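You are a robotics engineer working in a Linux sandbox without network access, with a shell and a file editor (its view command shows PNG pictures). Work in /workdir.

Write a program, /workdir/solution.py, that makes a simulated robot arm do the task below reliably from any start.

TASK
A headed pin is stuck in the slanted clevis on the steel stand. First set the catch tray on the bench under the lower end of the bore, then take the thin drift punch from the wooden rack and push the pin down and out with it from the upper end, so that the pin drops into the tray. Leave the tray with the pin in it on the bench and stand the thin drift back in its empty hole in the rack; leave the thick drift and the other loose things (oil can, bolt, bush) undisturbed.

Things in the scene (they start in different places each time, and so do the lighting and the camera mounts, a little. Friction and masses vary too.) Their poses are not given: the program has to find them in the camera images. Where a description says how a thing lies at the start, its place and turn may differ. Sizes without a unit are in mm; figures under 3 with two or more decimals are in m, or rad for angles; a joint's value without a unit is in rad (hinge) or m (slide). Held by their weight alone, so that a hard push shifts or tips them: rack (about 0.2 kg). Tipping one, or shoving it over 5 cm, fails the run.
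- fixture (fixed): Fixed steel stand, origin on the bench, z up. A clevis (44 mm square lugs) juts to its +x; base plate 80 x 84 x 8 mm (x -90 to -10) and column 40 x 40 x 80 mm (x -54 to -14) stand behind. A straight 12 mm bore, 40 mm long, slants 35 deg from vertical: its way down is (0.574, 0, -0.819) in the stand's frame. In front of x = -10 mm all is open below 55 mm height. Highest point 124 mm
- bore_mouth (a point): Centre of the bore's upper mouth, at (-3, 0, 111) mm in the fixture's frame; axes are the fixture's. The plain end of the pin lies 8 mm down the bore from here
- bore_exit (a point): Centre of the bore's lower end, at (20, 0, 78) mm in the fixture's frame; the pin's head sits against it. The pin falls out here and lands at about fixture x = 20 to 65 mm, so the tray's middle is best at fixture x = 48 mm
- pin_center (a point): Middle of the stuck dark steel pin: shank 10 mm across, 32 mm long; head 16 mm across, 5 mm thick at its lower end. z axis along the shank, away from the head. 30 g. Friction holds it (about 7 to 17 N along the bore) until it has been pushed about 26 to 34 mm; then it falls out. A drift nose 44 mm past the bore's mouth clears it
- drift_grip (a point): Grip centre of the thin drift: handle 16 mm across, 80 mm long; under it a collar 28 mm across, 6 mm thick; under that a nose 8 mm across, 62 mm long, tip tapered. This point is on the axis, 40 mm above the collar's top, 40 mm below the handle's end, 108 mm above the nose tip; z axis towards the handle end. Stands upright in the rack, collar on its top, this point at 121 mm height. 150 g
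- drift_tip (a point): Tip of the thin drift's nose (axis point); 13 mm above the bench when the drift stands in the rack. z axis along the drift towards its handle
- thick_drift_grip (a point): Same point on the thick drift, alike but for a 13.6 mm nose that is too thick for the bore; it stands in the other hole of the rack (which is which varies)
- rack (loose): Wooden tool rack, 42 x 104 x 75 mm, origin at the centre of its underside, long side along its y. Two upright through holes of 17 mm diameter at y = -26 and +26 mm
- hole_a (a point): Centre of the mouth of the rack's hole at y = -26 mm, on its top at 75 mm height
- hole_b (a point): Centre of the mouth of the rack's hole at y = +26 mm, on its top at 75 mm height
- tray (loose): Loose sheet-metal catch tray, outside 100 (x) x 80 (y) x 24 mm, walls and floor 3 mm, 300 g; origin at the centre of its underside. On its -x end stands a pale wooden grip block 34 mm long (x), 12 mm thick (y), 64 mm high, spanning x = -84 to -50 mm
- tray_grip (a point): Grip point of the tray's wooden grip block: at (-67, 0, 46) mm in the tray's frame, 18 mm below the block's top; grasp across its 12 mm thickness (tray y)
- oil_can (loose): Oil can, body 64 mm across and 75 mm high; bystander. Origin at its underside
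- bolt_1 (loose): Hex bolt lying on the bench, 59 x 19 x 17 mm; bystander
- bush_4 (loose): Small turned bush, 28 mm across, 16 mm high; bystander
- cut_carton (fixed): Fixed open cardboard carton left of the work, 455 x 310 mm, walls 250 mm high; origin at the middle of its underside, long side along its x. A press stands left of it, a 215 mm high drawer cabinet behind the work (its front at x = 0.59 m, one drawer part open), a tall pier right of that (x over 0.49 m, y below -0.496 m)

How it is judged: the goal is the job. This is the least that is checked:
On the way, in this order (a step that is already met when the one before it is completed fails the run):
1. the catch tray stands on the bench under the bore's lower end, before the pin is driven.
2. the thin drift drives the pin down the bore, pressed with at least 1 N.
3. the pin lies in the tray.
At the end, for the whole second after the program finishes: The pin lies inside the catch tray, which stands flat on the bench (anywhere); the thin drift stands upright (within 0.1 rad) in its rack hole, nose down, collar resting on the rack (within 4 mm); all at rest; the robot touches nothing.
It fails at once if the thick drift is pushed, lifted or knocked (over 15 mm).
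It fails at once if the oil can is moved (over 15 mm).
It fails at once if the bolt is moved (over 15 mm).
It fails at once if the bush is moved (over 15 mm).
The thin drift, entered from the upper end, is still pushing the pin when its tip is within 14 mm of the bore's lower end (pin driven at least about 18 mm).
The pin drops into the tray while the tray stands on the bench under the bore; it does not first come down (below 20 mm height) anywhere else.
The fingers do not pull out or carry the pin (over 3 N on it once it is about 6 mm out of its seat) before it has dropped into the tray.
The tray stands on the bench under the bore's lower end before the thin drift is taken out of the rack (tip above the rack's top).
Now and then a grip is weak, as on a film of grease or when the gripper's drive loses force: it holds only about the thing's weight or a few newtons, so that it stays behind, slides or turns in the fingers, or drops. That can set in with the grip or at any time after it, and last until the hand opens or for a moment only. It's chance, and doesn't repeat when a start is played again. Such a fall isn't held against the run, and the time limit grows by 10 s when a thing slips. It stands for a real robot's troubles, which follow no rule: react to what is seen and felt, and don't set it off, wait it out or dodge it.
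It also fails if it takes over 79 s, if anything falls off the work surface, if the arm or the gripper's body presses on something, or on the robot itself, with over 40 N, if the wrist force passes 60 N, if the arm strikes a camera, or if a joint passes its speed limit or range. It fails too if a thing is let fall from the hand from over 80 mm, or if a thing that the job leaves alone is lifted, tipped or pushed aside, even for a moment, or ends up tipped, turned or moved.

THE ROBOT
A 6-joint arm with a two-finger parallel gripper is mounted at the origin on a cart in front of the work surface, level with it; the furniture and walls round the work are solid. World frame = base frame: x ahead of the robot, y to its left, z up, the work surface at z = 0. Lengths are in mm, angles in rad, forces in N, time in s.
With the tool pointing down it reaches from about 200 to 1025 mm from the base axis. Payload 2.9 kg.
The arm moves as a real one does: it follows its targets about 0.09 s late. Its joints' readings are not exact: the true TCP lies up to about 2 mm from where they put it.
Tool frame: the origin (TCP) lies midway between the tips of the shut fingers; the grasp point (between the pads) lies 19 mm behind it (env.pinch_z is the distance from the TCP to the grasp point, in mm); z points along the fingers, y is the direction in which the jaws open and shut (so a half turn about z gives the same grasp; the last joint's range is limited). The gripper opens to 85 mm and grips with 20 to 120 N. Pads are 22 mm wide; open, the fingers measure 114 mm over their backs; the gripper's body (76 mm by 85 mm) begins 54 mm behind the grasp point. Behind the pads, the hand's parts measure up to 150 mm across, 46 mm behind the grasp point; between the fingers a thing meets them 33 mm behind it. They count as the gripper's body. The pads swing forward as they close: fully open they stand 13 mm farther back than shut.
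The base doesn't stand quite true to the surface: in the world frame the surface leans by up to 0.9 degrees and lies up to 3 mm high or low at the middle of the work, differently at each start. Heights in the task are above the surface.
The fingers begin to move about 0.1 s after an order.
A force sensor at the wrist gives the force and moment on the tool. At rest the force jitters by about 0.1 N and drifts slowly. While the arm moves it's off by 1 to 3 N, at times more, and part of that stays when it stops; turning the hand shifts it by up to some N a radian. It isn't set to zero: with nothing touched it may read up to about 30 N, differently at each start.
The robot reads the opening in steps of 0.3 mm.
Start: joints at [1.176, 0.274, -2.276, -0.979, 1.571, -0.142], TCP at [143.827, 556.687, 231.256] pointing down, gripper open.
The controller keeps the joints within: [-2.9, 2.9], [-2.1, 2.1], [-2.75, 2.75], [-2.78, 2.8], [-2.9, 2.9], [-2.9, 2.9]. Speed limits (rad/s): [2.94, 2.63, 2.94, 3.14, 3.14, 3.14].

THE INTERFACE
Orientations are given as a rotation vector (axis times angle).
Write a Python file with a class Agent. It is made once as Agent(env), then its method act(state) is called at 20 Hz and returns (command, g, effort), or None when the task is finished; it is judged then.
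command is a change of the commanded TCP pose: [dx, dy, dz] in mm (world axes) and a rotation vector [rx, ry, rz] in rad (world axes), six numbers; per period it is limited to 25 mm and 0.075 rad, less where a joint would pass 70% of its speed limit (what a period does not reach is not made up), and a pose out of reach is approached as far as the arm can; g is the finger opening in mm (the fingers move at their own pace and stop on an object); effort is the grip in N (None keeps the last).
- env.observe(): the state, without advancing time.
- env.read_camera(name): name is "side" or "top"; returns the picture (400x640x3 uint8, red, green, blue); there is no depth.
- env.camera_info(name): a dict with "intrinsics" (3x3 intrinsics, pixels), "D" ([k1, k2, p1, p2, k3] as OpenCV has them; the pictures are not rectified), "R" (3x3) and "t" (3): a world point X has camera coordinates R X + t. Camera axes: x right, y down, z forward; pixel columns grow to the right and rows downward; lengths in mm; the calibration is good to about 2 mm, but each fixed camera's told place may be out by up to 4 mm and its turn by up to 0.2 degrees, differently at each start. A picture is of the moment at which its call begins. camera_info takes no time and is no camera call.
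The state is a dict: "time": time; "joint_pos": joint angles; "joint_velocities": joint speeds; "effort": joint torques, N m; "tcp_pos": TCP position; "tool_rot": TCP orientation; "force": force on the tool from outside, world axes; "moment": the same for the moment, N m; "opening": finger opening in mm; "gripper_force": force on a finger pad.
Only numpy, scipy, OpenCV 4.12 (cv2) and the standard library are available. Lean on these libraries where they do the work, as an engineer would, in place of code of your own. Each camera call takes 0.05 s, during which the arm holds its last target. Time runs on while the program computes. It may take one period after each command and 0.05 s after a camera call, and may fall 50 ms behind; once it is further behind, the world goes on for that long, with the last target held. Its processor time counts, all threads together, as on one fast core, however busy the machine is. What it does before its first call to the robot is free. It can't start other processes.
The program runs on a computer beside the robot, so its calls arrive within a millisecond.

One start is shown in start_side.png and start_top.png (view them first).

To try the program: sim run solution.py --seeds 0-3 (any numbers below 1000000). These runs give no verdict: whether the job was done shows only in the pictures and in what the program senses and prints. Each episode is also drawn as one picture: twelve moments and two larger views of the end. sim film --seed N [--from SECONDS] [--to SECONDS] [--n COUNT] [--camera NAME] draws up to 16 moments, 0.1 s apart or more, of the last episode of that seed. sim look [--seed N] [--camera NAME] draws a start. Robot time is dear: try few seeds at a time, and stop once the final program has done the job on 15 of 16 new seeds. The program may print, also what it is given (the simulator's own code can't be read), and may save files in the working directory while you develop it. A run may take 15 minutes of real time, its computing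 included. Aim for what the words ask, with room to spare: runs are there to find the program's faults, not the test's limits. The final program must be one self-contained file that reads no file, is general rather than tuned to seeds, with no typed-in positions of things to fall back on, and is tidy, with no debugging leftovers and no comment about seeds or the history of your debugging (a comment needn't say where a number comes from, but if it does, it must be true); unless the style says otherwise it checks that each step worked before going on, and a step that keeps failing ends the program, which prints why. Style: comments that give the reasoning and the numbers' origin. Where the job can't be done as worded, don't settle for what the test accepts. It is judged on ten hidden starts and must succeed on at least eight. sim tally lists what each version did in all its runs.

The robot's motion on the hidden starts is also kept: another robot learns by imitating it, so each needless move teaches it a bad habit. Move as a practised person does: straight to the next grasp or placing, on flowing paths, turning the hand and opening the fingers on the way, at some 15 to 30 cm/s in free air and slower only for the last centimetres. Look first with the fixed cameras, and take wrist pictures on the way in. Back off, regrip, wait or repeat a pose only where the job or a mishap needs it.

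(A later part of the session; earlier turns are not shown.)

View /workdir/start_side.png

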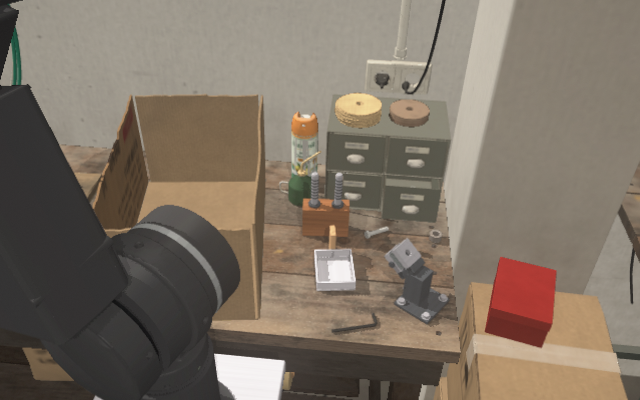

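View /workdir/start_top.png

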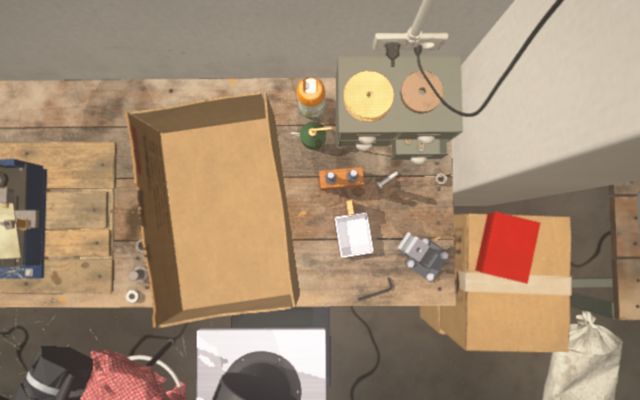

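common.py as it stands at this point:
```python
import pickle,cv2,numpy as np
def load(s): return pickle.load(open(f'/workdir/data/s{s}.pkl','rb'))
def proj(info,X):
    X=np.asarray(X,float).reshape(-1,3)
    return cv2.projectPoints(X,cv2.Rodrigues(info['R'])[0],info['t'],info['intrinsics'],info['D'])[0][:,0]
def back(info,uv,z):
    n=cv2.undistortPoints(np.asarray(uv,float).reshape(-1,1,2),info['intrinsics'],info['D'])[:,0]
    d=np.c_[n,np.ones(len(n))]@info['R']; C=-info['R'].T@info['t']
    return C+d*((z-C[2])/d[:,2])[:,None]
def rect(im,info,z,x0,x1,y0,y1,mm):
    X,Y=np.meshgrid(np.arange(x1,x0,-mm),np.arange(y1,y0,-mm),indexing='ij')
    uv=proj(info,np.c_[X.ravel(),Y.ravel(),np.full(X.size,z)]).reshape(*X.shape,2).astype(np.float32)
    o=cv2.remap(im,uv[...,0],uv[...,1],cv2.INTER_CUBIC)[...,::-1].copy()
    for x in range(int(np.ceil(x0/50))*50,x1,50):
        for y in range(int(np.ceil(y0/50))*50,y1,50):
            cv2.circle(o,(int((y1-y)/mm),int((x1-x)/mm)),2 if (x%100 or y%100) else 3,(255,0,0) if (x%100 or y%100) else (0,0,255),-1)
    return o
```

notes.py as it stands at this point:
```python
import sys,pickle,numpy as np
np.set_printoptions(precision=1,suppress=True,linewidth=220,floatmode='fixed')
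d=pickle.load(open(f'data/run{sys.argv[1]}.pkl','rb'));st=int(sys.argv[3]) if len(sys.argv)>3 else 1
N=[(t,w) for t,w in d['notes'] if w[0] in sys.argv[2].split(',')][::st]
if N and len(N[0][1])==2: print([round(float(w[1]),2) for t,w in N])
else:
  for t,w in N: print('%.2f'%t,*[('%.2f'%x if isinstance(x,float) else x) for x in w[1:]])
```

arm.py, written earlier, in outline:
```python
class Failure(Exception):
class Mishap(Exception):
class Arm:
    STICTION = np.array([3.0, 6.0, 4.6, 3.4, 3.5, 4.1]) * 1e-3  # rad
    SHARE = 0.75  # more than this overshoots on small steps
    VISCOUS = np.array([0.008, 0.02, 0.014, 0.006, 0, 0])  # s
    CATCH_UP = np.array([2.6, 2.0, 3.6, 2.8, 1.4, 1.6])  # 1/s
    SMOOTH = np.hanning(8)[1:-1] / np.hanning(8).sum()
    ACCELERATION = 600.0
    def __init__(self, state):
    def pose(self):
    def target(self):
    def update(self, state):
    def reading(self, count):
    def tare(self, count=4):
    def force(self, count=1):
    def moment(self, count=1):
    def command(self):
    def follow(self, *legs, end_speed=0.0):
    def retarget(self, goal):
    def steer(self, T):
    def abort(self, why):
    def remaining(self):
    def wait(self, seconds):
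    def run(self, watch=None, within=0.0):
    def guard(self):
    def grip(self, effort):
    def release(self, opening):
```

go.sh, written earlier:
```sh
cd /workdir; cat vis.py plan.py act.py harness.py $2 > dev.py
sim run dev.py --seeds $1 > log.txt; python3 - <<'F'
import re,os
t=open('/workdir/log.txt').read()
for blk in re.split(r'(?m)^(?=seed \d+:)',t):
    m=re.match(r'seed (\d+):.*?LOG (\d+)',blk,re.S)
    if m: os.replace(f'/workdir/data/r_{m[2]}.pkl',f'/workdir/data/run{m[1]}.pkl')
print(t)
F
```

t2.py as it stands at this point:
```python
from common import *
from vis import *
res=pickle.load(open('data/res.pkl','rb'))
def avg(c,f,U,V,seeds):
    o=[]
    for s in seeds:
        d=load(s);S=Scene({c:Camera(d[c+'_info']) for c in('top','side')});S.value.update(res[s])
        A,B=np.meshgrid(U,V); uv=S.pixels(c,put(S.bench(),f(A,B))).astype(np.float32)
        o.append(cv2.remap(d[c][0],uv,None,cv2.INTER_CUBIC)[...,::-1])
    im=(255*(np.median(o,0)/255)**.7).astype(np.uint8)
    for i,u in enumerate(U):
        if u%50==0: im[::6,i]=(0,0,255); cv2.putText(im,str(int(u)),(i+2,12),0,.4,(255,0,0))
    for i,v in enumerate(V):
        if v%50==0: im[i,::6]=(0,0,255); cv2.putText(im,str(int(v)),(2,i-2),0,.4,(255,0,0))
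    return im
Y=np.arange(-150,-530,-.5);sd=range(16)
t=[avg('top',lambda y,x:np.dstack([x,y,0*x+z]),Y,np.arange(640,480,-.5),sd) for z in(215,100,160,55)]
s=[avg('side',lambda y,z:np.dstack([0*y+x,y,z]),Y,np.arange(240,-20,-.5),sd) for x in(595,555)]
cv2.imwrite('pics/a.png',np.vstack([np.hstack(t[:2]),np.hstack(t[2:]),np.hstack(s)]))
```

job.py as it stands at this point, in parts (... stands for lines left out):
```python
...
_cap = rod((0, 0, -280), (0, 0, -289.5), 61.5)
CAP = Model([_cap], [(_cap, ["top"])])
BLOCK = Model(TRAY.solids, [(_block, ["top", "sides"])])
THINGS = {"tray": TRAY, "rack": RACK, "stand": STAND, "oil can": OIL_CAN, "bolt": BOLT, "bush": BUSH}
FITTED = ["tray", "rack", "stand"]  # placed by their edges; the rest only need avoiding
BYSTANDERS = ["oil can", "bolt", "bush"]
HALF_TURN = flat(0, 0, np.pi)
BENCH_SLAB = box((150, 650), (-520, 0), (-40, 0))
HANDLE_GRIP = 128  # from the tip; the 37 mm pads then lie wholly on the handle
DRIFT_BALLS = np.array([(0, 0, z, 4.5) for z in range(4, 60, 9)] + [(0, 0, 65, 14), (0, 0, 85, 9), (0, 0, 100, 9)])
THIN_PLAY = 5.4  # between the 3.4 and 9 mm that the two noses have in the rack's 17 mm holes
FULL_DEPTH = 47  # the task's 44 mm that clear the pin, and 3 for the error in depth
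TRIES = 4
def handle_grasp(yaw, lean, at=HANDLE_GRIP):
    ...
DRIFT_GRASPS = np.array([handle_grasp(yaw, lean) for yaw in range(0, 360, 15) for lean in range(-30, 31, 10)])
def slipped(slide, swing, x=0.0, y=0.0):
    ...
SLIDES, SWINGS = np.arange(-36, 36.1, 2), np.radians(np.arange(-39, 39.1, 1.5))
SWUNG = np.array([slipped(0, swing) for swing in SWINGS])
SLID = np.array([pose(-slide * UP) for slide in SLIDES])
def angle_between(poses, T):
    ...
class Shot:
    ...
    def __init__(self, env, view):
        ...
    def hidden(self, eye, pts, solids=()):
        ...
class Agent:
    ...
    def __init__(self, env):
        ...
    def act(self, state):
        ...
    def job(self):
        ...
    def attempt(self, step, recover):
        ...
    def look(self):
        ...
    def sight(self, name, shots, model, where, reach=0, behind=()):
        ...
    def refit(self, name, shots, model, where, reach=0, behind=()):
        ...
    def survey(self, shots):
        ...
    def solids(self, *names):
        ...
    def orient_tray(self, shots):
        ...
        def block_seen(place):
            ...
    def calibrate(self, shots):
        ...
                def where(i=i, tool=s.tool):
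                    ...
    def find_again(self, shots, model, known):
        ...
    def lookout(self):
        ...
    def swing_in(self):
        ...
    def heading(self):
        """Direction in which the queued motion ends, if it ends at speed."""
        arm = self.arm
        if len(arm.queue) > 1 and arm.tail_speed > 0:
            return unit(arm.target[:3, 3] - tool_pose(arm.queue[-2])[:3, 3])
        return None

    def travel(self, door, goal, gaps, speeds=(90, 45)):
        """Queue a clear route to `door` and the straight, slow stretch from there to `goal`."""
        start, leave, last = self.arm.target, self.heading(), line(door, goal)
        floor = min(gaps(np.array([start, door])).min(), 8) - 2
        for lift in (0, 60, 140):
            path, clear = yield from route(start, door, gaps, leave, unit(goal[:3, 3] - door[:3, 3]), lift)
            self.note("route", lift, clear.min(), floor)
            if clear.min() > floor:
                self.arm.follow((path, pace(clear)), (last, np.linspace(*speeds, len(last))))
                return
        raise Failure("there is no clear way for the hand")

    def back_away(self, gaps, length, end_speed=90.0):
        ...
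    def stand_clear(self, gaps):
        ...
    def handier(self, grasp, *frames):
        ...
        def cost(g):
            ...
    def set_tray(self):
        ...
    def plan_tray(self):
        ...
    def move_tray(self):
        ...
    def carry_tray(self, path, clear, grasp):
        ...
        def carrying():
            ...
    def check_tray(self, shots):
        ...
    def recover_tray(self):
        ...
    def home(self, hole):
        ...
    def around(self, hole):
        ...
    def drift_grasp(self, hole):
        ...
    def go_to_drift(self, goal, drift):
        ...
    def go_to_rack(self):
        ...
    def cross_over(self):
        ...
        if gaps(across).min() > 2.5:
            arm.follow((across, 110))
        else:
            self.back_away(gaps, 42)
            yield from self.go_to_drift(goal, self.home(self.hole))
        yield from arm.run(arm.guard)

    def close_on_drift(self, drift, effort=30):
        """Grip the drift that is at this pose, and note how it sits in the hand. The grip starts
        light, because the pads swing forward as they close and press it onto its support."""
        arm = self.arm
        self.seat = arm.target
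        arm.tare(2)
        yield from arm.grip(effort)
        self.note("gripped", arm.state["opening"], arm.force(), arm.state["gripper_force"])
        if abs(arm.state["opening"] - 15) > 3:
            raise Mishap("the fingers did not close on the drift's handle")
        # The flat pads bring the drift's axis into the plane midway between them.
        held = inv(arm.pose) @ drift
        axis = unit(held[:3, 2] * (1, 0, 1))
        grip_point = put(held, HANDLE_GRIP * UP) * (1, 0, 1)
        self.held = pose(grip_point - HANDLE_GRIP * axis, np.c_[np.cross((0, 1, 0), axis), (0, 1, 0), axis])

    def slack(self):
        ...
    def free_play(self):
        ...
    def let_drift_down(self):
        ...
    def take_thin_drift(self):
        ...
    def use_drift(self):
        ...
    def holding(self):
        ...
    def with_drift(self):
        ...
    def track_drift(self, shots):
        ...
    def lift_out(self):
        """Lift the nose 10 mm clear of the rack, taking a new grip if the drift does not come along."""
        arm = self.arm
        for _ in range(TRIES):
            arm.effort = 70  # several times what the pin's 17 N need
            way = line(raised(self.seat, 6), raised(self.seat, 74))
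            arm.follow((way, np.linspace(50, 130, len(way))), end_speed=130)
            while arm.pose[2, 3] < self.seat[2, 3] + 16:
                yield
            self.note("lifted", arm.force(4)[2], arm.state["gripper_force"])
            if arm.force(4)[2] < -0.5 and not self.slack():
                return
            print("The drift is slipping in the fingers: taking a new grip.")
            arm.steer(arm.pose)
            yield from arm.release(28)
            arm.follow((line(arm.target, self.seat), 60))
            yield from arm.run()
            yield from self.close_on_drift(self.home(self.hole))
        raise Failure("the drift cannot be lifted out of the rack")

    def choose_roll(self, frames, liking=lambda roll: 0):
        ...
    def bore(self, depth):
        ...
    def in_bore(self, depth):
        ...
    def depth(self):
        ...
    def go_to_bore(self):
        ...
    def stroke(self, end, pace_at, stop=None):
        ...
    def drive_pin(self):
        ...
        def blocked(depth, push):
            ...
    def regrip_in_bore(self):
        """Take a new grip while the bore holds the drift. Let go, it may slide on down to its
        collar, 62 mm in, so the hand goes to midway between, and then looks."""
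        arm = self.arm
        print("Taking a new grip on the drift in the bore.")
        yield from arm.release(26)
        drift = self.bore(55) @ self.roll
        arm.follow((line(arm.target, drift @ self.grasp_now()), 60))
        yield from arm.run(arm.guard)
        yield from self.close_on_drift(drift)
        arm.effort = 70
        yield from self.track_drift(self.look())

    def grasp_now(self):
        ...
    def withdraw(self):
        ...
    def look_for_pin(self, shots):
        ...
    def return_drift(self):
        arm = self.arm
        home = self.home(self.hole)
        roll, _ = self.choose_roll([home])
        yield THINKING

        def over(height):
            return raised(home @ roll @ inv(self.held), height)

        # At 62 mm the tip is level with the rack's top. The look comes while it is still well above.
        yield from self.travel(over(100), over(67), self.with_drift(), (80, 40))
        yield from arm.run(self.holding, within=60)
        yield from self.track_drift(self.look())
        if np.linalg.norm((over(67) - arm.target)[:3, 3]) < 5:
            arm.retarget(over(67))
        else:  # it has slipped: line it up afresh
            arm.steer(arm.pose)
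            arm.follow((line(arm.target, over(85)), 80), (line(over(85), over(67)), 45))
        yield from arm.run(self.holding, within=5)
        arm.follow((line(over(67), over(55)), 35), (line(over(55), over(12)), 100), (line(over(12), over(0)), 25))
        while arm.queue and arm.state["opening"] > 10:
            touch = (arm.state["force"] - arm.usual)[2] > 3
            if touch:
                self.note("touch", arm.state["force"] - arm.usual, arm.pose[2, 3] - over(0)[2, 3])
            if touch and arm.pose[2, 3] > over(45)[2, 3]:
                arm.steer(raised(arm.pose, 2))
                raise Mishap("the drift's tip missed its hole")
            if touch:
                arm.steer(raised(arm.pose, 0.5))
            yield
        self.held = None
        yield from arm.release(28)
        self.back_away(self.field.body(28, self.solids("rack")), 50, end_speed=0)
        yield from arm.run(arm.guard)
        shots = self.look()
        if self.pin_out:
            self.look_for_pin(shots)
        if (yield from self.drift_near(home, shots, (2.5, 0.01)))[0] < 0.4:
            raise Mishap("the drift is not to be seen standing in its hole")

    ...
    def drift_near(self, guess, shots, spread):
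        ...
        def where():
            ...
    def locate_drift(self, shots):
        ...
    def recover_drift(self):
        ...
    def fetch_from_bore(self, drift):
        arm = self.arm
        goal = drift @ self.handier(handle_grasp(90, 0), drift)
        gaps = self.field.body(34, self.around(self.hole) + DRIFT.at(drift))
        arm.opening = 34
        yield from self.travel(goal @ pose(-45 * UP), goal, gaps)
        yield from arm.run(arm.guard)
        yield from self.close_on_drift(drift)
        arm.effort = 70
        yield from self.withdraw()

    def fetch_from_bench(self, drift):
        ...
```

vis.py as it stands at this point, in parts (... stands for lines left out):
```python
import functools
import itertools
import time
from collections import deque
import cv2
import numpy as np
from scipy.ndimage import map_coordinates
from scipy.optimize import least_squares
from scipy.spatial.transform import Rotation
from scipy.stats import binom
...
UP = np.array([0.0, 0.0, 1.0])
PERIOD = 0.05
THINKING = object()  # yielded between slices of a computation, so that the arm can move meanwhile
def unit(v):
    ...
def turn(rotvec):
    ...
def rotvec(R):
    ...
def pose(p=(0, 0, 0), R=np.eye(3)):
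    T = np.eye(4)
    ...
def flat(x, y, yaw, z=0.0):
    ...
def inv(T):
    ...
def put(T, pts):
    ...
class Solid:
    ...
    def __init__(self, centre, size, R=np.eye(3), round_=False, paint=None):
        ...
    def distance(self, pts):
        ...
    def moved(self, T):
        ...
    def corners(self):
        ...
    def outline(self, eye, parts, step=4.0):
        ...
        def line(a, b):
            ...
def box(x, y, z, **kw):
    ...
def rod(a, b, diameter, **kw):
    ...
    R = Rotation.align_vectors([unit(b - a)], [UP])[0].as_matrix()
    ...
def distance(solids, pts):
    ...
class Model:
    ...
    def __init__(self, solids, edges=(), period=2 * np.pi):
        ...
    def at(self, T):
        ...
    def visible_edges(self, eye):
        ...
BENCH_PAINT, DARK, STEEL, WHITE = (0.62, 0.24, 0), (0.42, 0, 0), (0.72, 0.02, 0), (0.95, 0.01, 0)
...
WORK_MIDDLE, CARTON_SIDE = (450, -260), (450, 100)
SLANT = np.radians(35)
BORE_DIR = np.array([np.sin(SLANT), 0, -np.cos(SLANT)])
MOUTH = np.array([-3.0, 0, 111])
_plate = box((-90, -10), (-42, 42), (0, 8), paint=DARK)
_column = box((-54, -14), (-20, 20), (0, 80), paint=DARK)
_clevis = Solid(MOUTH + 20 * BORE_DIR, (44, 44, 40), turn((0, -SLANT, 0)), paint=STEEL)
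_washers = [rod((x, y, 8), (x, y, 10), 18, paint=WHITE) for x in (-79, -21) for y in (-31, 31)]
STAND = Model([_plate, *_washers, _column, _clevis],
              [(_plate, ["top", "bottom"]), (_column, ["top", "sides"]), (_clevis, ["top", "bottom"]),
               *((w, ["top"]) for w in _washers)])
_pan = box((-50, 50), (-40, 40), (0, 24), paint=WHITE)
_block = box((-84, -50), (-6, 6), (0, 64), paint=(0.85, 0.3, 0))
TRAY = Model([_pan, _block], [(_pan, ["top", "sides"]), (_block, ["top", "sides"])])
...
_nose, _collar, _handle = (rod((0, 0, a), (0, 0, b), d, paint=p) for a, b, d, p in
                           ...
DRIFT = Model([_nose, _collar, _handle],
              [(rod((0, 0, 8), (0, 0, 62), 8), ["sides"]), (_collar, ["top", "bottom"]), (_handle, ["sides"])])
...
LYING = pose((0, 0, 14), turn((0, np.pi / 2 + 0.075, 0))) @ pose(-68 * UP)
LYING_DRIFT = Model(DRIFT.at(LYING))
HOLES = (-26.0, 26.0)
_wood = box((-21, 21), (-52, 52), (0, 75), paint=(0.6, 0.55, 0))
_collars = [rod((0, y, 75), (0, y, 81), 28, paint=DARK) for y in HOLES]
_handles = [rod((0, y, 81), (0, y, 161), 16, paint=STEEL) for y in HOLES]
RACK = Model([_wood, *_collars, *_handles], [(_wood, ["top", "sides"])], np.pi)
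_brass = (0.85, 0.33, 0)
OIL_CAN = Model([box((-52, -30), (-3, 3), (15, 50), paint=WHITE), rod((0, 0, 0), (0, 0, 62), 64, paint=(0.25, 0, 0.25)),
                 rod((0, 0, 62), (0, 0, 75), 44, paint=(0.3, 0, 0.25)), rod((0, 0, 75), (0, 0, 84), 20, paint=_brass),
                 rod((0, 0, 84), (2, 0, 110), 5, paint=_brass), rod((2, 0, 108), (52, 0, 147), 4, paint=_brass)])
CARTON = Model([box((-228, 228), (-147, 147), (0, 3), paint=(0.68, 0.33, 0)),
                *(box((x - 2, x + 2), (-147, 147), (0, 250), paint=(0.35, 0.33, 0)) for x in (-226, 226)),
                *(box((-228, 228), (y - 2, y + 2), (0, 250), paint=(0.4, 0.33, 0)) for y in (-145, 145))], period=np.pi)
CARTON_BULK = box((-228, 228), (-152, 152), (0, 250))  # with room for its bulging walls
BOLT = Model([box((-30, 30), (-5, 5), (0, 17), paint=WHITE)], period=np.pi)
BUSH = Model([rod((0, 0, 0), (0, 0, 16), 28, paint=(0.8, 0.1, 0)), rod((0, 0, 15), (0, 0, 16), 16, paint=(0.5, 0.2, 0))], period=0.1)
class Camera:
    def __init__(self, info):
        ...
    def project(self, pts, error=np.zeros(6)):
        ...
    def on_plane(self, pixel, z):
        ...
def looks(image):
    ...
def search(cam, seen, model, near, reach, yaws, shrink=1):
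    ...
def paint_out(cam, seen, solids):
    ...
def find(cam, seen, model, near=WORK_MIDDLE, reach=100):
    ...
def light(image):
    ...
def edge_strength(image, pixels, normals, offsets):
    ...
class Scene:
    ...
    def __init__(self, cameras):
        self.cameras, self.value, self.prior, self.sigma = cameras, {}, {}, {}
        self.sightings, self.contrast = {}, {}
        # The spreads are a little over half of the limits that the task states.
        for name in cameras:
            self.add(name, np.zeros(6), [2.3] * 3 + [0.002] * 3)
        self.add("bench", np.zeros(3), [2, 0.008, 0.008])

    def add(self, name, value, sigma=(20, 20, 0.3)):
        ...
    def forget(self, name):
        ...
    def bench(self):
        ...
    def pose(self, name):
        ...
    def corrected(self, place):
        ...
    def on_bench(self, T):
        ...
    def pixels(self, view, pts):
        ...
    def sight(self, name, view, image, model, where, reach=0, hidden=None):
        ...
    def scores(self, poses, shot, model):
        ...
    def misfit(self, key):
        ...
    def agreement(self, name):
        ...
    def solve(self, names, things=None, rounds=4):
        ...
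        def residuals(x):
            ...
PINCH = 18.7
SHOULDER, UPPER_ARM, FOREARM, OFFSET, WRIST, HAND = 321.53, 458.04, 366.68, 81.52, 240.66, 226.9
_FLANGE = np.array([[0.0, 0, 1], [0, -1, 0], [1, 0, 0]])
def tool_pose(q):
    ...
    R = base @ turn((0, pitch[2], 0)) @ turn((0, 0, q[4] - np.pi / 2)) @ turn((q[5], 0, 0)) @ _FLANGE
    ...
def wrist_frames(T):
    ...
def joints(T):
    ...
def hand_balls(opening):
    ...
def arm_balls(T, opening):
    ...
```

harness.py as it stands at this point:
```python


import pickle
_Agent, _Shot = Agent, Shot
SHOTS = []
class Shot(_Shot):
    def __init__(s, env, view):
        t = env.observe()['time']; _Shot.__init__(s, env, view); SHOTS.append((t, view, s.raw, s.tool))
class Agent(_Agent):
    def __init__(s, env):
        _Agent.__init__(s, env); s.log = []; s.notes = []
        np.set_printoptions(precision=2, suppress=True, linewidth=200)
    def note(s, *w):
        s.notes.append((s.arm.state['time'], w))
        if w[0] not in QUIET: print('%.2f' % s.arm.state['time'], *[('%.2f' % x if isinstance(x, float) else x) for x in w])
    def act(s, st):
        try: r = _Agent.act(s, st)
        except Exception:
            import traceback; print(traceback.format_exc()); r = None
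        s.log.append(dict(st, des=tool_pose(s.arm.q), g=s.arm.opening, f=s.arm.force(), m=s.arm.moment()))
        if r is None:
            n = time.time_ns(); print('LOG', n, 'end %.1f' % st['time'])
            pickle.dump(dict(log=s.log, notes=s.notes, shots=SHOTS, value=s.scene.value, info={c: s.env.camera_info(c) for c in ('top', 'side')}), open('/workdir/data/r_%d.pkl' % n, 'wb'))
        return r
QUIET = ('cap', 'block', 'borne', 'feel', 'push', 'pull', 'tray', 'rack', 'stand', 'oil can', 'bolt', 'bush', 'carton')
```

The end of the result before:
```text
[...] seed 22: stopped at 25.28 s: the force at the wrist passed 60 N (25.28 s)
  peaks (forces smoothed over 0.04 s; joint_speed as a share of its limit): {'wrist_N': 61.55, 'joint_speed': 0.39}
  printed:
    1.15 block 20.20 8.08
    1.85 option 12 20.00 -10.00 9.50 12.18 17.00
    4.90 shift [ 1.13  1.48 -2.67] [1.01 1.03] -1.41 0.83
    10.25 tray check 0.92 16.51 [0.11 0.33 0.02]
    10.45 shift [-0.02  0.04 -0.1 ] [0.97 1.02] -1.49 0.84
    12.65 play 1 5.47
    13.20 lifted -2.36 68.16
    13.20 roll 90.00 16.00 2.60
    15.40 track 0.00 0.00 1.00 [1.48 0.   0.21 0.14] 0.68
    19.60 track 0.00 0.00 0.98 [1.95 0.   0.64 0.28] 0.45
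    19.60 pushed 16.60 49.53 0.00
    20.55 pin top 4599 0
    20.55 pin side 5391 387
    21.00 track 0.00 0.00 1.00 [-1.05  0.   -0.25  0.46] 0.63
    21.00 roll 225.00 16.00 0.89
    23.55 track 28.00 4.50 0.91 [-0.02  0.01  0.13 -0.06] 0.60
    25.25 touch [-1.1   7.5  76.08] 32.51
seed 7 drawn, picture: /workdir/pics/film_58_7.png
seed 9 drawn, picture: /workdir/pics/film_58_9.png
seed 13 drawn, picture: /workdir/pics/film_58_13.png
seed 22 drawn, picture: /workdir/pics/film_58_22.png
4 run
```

```bash
cd /workdir; cat > t9.py <<'E'
from common import *
exec(open('vis.py').read()+open('plan.py').read()+open('arm.py').read()+open('job.py').read())
rows=[]
for s in (9,13,22):
    d=pickle.load(open(f'data/run{s}.pkl','rb'));S=Scene({c:Camera(d['info'][c]) for c in d['info']});S.value.update(d['value'])
    o=[];held=inv(handle_grasp(0,0))
    for t,c,im,T in d['shots'][6:14]:
        u=S.pixels(c,put(T,(0,0,55))).astype(int)-45
        im=cv2.resize((255*(cv2.getRectSubPix(im,(90,90),tuple(u+44.5))[...,::-1]/255)**.8).astype(np.uint8),None,fx=3,fy=3,interpolation=cv2.INTER_CUBIC)
        pts,_=DRIFT.visible_edges(put(inv(T@held),S.cameras[c].eye))
        for p in S.pixels(c,put(T@held,pts)): im[tuple(np.int32(np.clip((p-u+.5)*3,0,269))[::-1])]=(0,0,255)
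        o.append(im)
    rows.append(np.hstack([o[i] for i in(0,1,3,4,5,7)]))
cv2.imwrite('pics/a.png',np.vstack(rows))
E
python3 t9.py; python3 notes.py 9 push 4 | head -12
```

View /workdir/pics/a.png

```text
Traceback (most recent call last):
  File "/workdir/t9.py", line 5, in <module>
    d=pickle.load(open(f'data/run{s}.pkl','rb'));S=Scene({c:Camera(d['info'][c]) for c in d['info']});S.value.update(d['value'])
                  ~~~~^^^^^^^^^^^^^^^^^^^^^^^^^
FileNotFoundError: [Errno 2] No such file or directory: 'data/run9.pkl'
Traceback (most recent call last):
  File "/workdir/notes.py", line 3, in <module>
    d=pickle.load(open(f'data/run{sys.argv[1]}.pkl','rb'));st=int(sys.argv[3]) if len(sys.argv)>3 else 1
                  ~~~~^^^^^^^^^^^^^^^^^^^^^^^^^^^^^^^^^^^
FileNotFoundError: [Errno 2] No such file or directory: 'data/run9.pkl'
```

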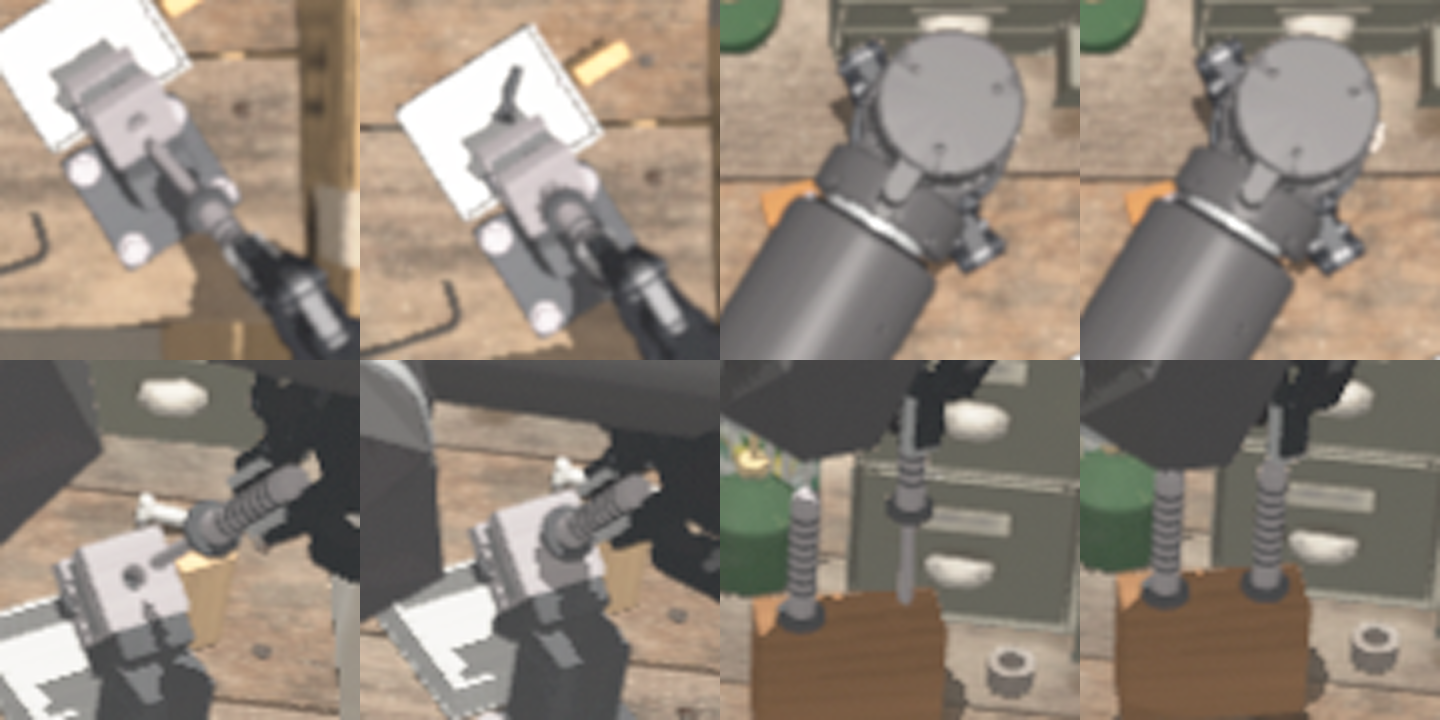

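```bash
cd /workdir; python3 - <<'E'
s=open('job.py').read()
a=s.index("        # At 62 mm the tip is level");b=s.index("        while arm.queue and arm.state[\"opening\"] > 10")
s=s[:a]+'''        # At 62 mm the tip is level with the rack's top. As with the tray, the fingers open just short.
        yield from self.travel(over(98), over(55), self.with_drift(), (90, 35), end_speed=35)
        yield from arm.run(self.holding, within=16)
        arm.follow((line(over(55), over(16)), 80), (line(over(16), over(1)), 25))
'''+s[b:]
s=s.replace("speeds=(90, 45)):","speeds=(90, 45), end_speed=0.0):").replace("(last, np.linspace(*speeds, len(last))))","(last, np.linspace(*speeds, len(last))), end_speed=end_speed)")
s=s.replace("            arm.effort = 70  # several times what the pin's 17 N need\n","").replace("        arm.effort = 70\n","")
s=s.replace("def close_on_drift(self, drift, effort=30)","def close_on_drift(self, drift, effort=28)")
s=s.replace('''The grip starts
        light, because the pads swing forward as they close and press it onto its support."""''','''28 N is ample
        for the pin's 17 N, and lets the drift slide before a hard knock can overload the wrist."""''')
s=s.replace('''        yield from self.close_on_drift(drift)
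        arm.follow((line(arm.target, raised(arm.target, 60)), 80), end_speed=80)
        yield from arm.wait(0.3)
        arm.effort = 100  # the handle is held off its balance, by the corners of the pads
''','''        yield from self.close_on_drift(drift, 45)  # harder, as only the pads' corners hold it
        arm.follow((line(arm.target, raised(arm.target, 60)), 80), end_speed=80)
''')
open('job.py','w').write(s)
s=open('vis.py').read()
s=s.replace('self.add("bench", np.zeros(3), [2, 0.008, 0.008])','self.add("bench", np.zeros(3), [3, 0.008, 0.008])')
open('vis.py','w').write(s)
s=open('harness.py').read()
s=s.replace("SHOTS.append((t, view, s.raw, s.tool))","s.t = t; s.st = env.observe()")
s=s.replace("    def note(s","""    def look(s):
        sh = _Agent.look(s)
        pickle.dump(dict(shots=[(x.t, x.view, x.raw, x.tool, x.centres, x.radii) for x in sh], held=s.held, hole=s.hole, value=dict(s.scene.value), info={c: s.env.camera_info(c) for c in ('top', 'side')}), open('/workdir/data/k_%d_%05.2f.pkl' % (s.id, sh[0].t), 'wb'))
        return sh
    def note(s""").replace("s.log = [];","s.id = time.time_ns(); print('LOG', s.id); s.log = [];").replace("n = time.time_ns(); print('LOG', n, 'end","n = s.id; print('end").replace("; s.st = env.observe()","")
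open('harness.py','w').write(s)
s=open('go.sh').read()
s=s.replace("import re,os","import re,os,glob").replace("    if m: os.replace(f'/workdir/data/r_{m[2]}.pkl',f'/workdir/data/run{m[1]}.pkl')","""    if not m: continue
    if os.path.exists(f'data/r_{m[2]}.pkl'): os.replace(f'data/r_{m[2]}.pkl',f'data/run{m[1]}.pkl')
    for f in glob.glob(f'data/look_{m[1]}_*'): os.remove(f)
    for f in glob.glob(f'data/k_{m[2]}_*'): os.replace(f,f.replace(f'k_{m[2]}',f'look_{m[1]}'))""").replace("print(t)","""print('\\n'.join(l.strip().replace('peaks (forces smoothed over 0.04 s; joint_speed as a share of its limit): ','') for l in t.splitlines() if not re.search('LOG|printed:|drawn',l)))""")
open('go.sh','w').write(s)
E
sed -i "s/^QUIET = (/QUIET = ('block', 'roll', 'lifted', /" harness.py; bash go.sh 9,13,22,28
cat > t9.py <<'E'
from common import *
import glob,sys
exec(open('vis.py').read()+open('plan.py').read()+open('arm.py').read()+open('job.py').read())
rows=[]
for s in sys.argv[1].split(','):
    o=[]
    for f in sorted(glob.glob(f'data/look_{s}_*')):
      d=pickle.load(open(f,'rb'));S=Scene({c:Camera(d['info'][c]) for c in d['info']});S.value.update(d['value']);held=d['held']
      if held is None: continue
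      for t,c,im,T,*_ in d['shots']:
        u=S.pixels(c,put(T,(0,0,55))).astype(int)-42
        im=cv2.resize((255*(cv2.getRectSubPix(im,(84,84),tuple(u+41.5))[...,::-1]/255)**.8).astype(np.uint8),None,fx=3,fy=3,interpolation=cv2.INTER_CUBIC)
        pts,_=DRIFT.visible_edges(put(inv(T@held),S.cameras[c].eye))
        for p in S.pixels(c,put(T@held,pts)): im[tuple(np.int32(np.clip((p-u+.5)*3,0,251))[::-1])]=(0,0,255)
        o.append(im)
    rows.append(np.hstack((o+[o[0]*0]*6)[:6]))
cv2.imwrite('pics/a.png',np.vstack(rows))
E
python3 t9.py 9,13,22,28
```

View /workdir/pics/a.png

```text
seed 9: ran (29.0 s)
{'wrist_N': 39.8, 'joint_speed': 0.38}
2.40 option 34 20.00 0.00 10.87 12.95 15.00
5.00 shift [-5.99 -1.32  6.49] [1.01 1.  ] 8.25 0.79
10.25 tray check 0.62 16.09 [-2.28  0.79 -0.  ]
10.45 shift [-0.16 -0.57  0.14] [0.95 1.01] 8.39 0.90
12.65 play 1 5.56
16.05 track 12.00 0.00 0.81 [ 0.12  0.   -0.15  0.14] 0.63
20.60 track 0.00 0.00 1.00 [ 0.37  0.    0.24 -0.32] 0.54
20.60 pushed 14.26 47.78 0.00
21.50 pin top 5283 90
21.50 pin side 6003 216
22.00 track 0.00 0.00 1.00 [ 0.46 -0.01 -0.43 -0.48] 0.59
27.50 pin top 5283 81
27.50 pin side 6003 333
27.70 drift near 0.54 [-2.09  2.23 -2.96 -0.01  0.  ] [54]
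end 27.7
seed 13: ran (42.65 s)
{'wrist_N': 27.0, 'joint_speed': 0.34}
2.35 option 12 15.00 -20.00 -0.63 11.12 17.00
4.95 shift [-1.4  -0.49 -2.16] [0.99 1.03] -1.19 0.90
Trying again at 6.6 s: the tray slipped in the fingers
9.80 tray again 0.94 0.94 [ 417.54 -185.43    3.38]
10.20 option 12 15.00 -20.00 2.46 8.02 17.00
12.25 shift [-0.02  0.13 -0.15] [1.   1.03] -1.37 0.87
Trying again at 14.4 s: the tray slipped in the fingers
17.75 tray again 0.93 0.92 [ 406.39 -214.2     2.76]
18.20 option 12 10.00 0.00 9.34 12.16 17.00
20.30 shift [0.02 0.2  0.04] [0.99 1.02] -1.36 0.90
25.65 tray check 0.96 17.48 [-0.83  0.53  0.01]
25.85 shift [-0.07 -0.03 -0.17] [0.98 1.02] -1.55 0.80
28.05 play 0 5.80
30.90 track 0.00 0.00 1.00 [ 0.49 -0.    0.38  0.99] 0.65
34.75 track 0.00 0.00 1.00 [1.2  0.   0.42 0.42] 0.58
34.75 pushed 15.35 48.94 0.00
35.65 pin top 4419 36
35.65 pin side 3897 90
36.00 track 0.00 0.00 0.99 [-0.05  0.    0.69 -0.07] 0.63
41.20 pin top 4419 9
41.20 pin side 3897 90
41.35 drift near 0.60 [ 1.57 -1.16 -1.31 -0.    0.  ] [53]
end 41.4
seed 22: ran (27.8 s)
{'wrist_N': 46.08, 'joint_speed': 0.39}
2.35 option 12 20.00 -10.00 9.51 12.21 17.00
4.90 shift [ 1.5   0.9  -3.65] [1.   1.03] -1.66 0.77
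10.40 tray check 0.92 16.75 [-1.02  1.04  0.01]
10.60 shift [-0.14  0.29 -0.04] [0.97 1.02] -1.70 0.83
12.75 play 1 5.72
15.50 track 0.00 0.00 1.00 [-1.18  0.    0.51  0.56] 0.67
19.65 track 0.00 0.00 0.99 [1.32 0.   0.64 0.13] 0.55
19.65 pushed 16.65 48.88 0.00
20.55 pin top 4608 0
20.55 pin side 3834 405
21.00 track 0.00 0.00 1.00 [-0.37 -0.   -0.39  0.44] 0.58
26.35 pin top 4608 0
26.35 pin side 3834 441
26.50 drift near 0.74 [ 0.09  1.9  -0.14 -0.    0.  ] [67]
end 26.5
seed 28: ran (31.0 s)
{'wrist_N': 54.04, 'joint_speed': 0.45}
2.80 option 34 15.00 0.00 6.60 6.50 15.00
4.95 shift [ 0.29 -4.4  -0.35] [0.99 1.02] 2.38 0.93
10.15 tray check 0.83 14.33 [-3.43  2.13  0.  ]
10.35 shift [ 0.18  0.02 -0.23] [0.98 1.01] 2.15 0.81
12.40 play 1 3.11
15.80 play 0 5.57
18.90 track 0.00 0.00 1.00 [ 0.2   0.02  0.57 -0.12] 0.72
23.10 track 0.00 0.00 1.00 [ 0.12 -0.    0.21 -0.  ] 0.61
23.10 pushed 17.35 47.93 0.00
24.00 pin top 4932 117
24.00 pin side 5967 396
24.45 track 0.00 0.00 1.00 [ 0.8  -0.01 -0.   -0.18] 0.59
29.55 pin top 4932 117
29.55 pin side 5967 459
29.70 drift near 0.70 [-0.36  0.08  0.09 -0.01 -0.  ] [63]
end 29.7
4 run
```

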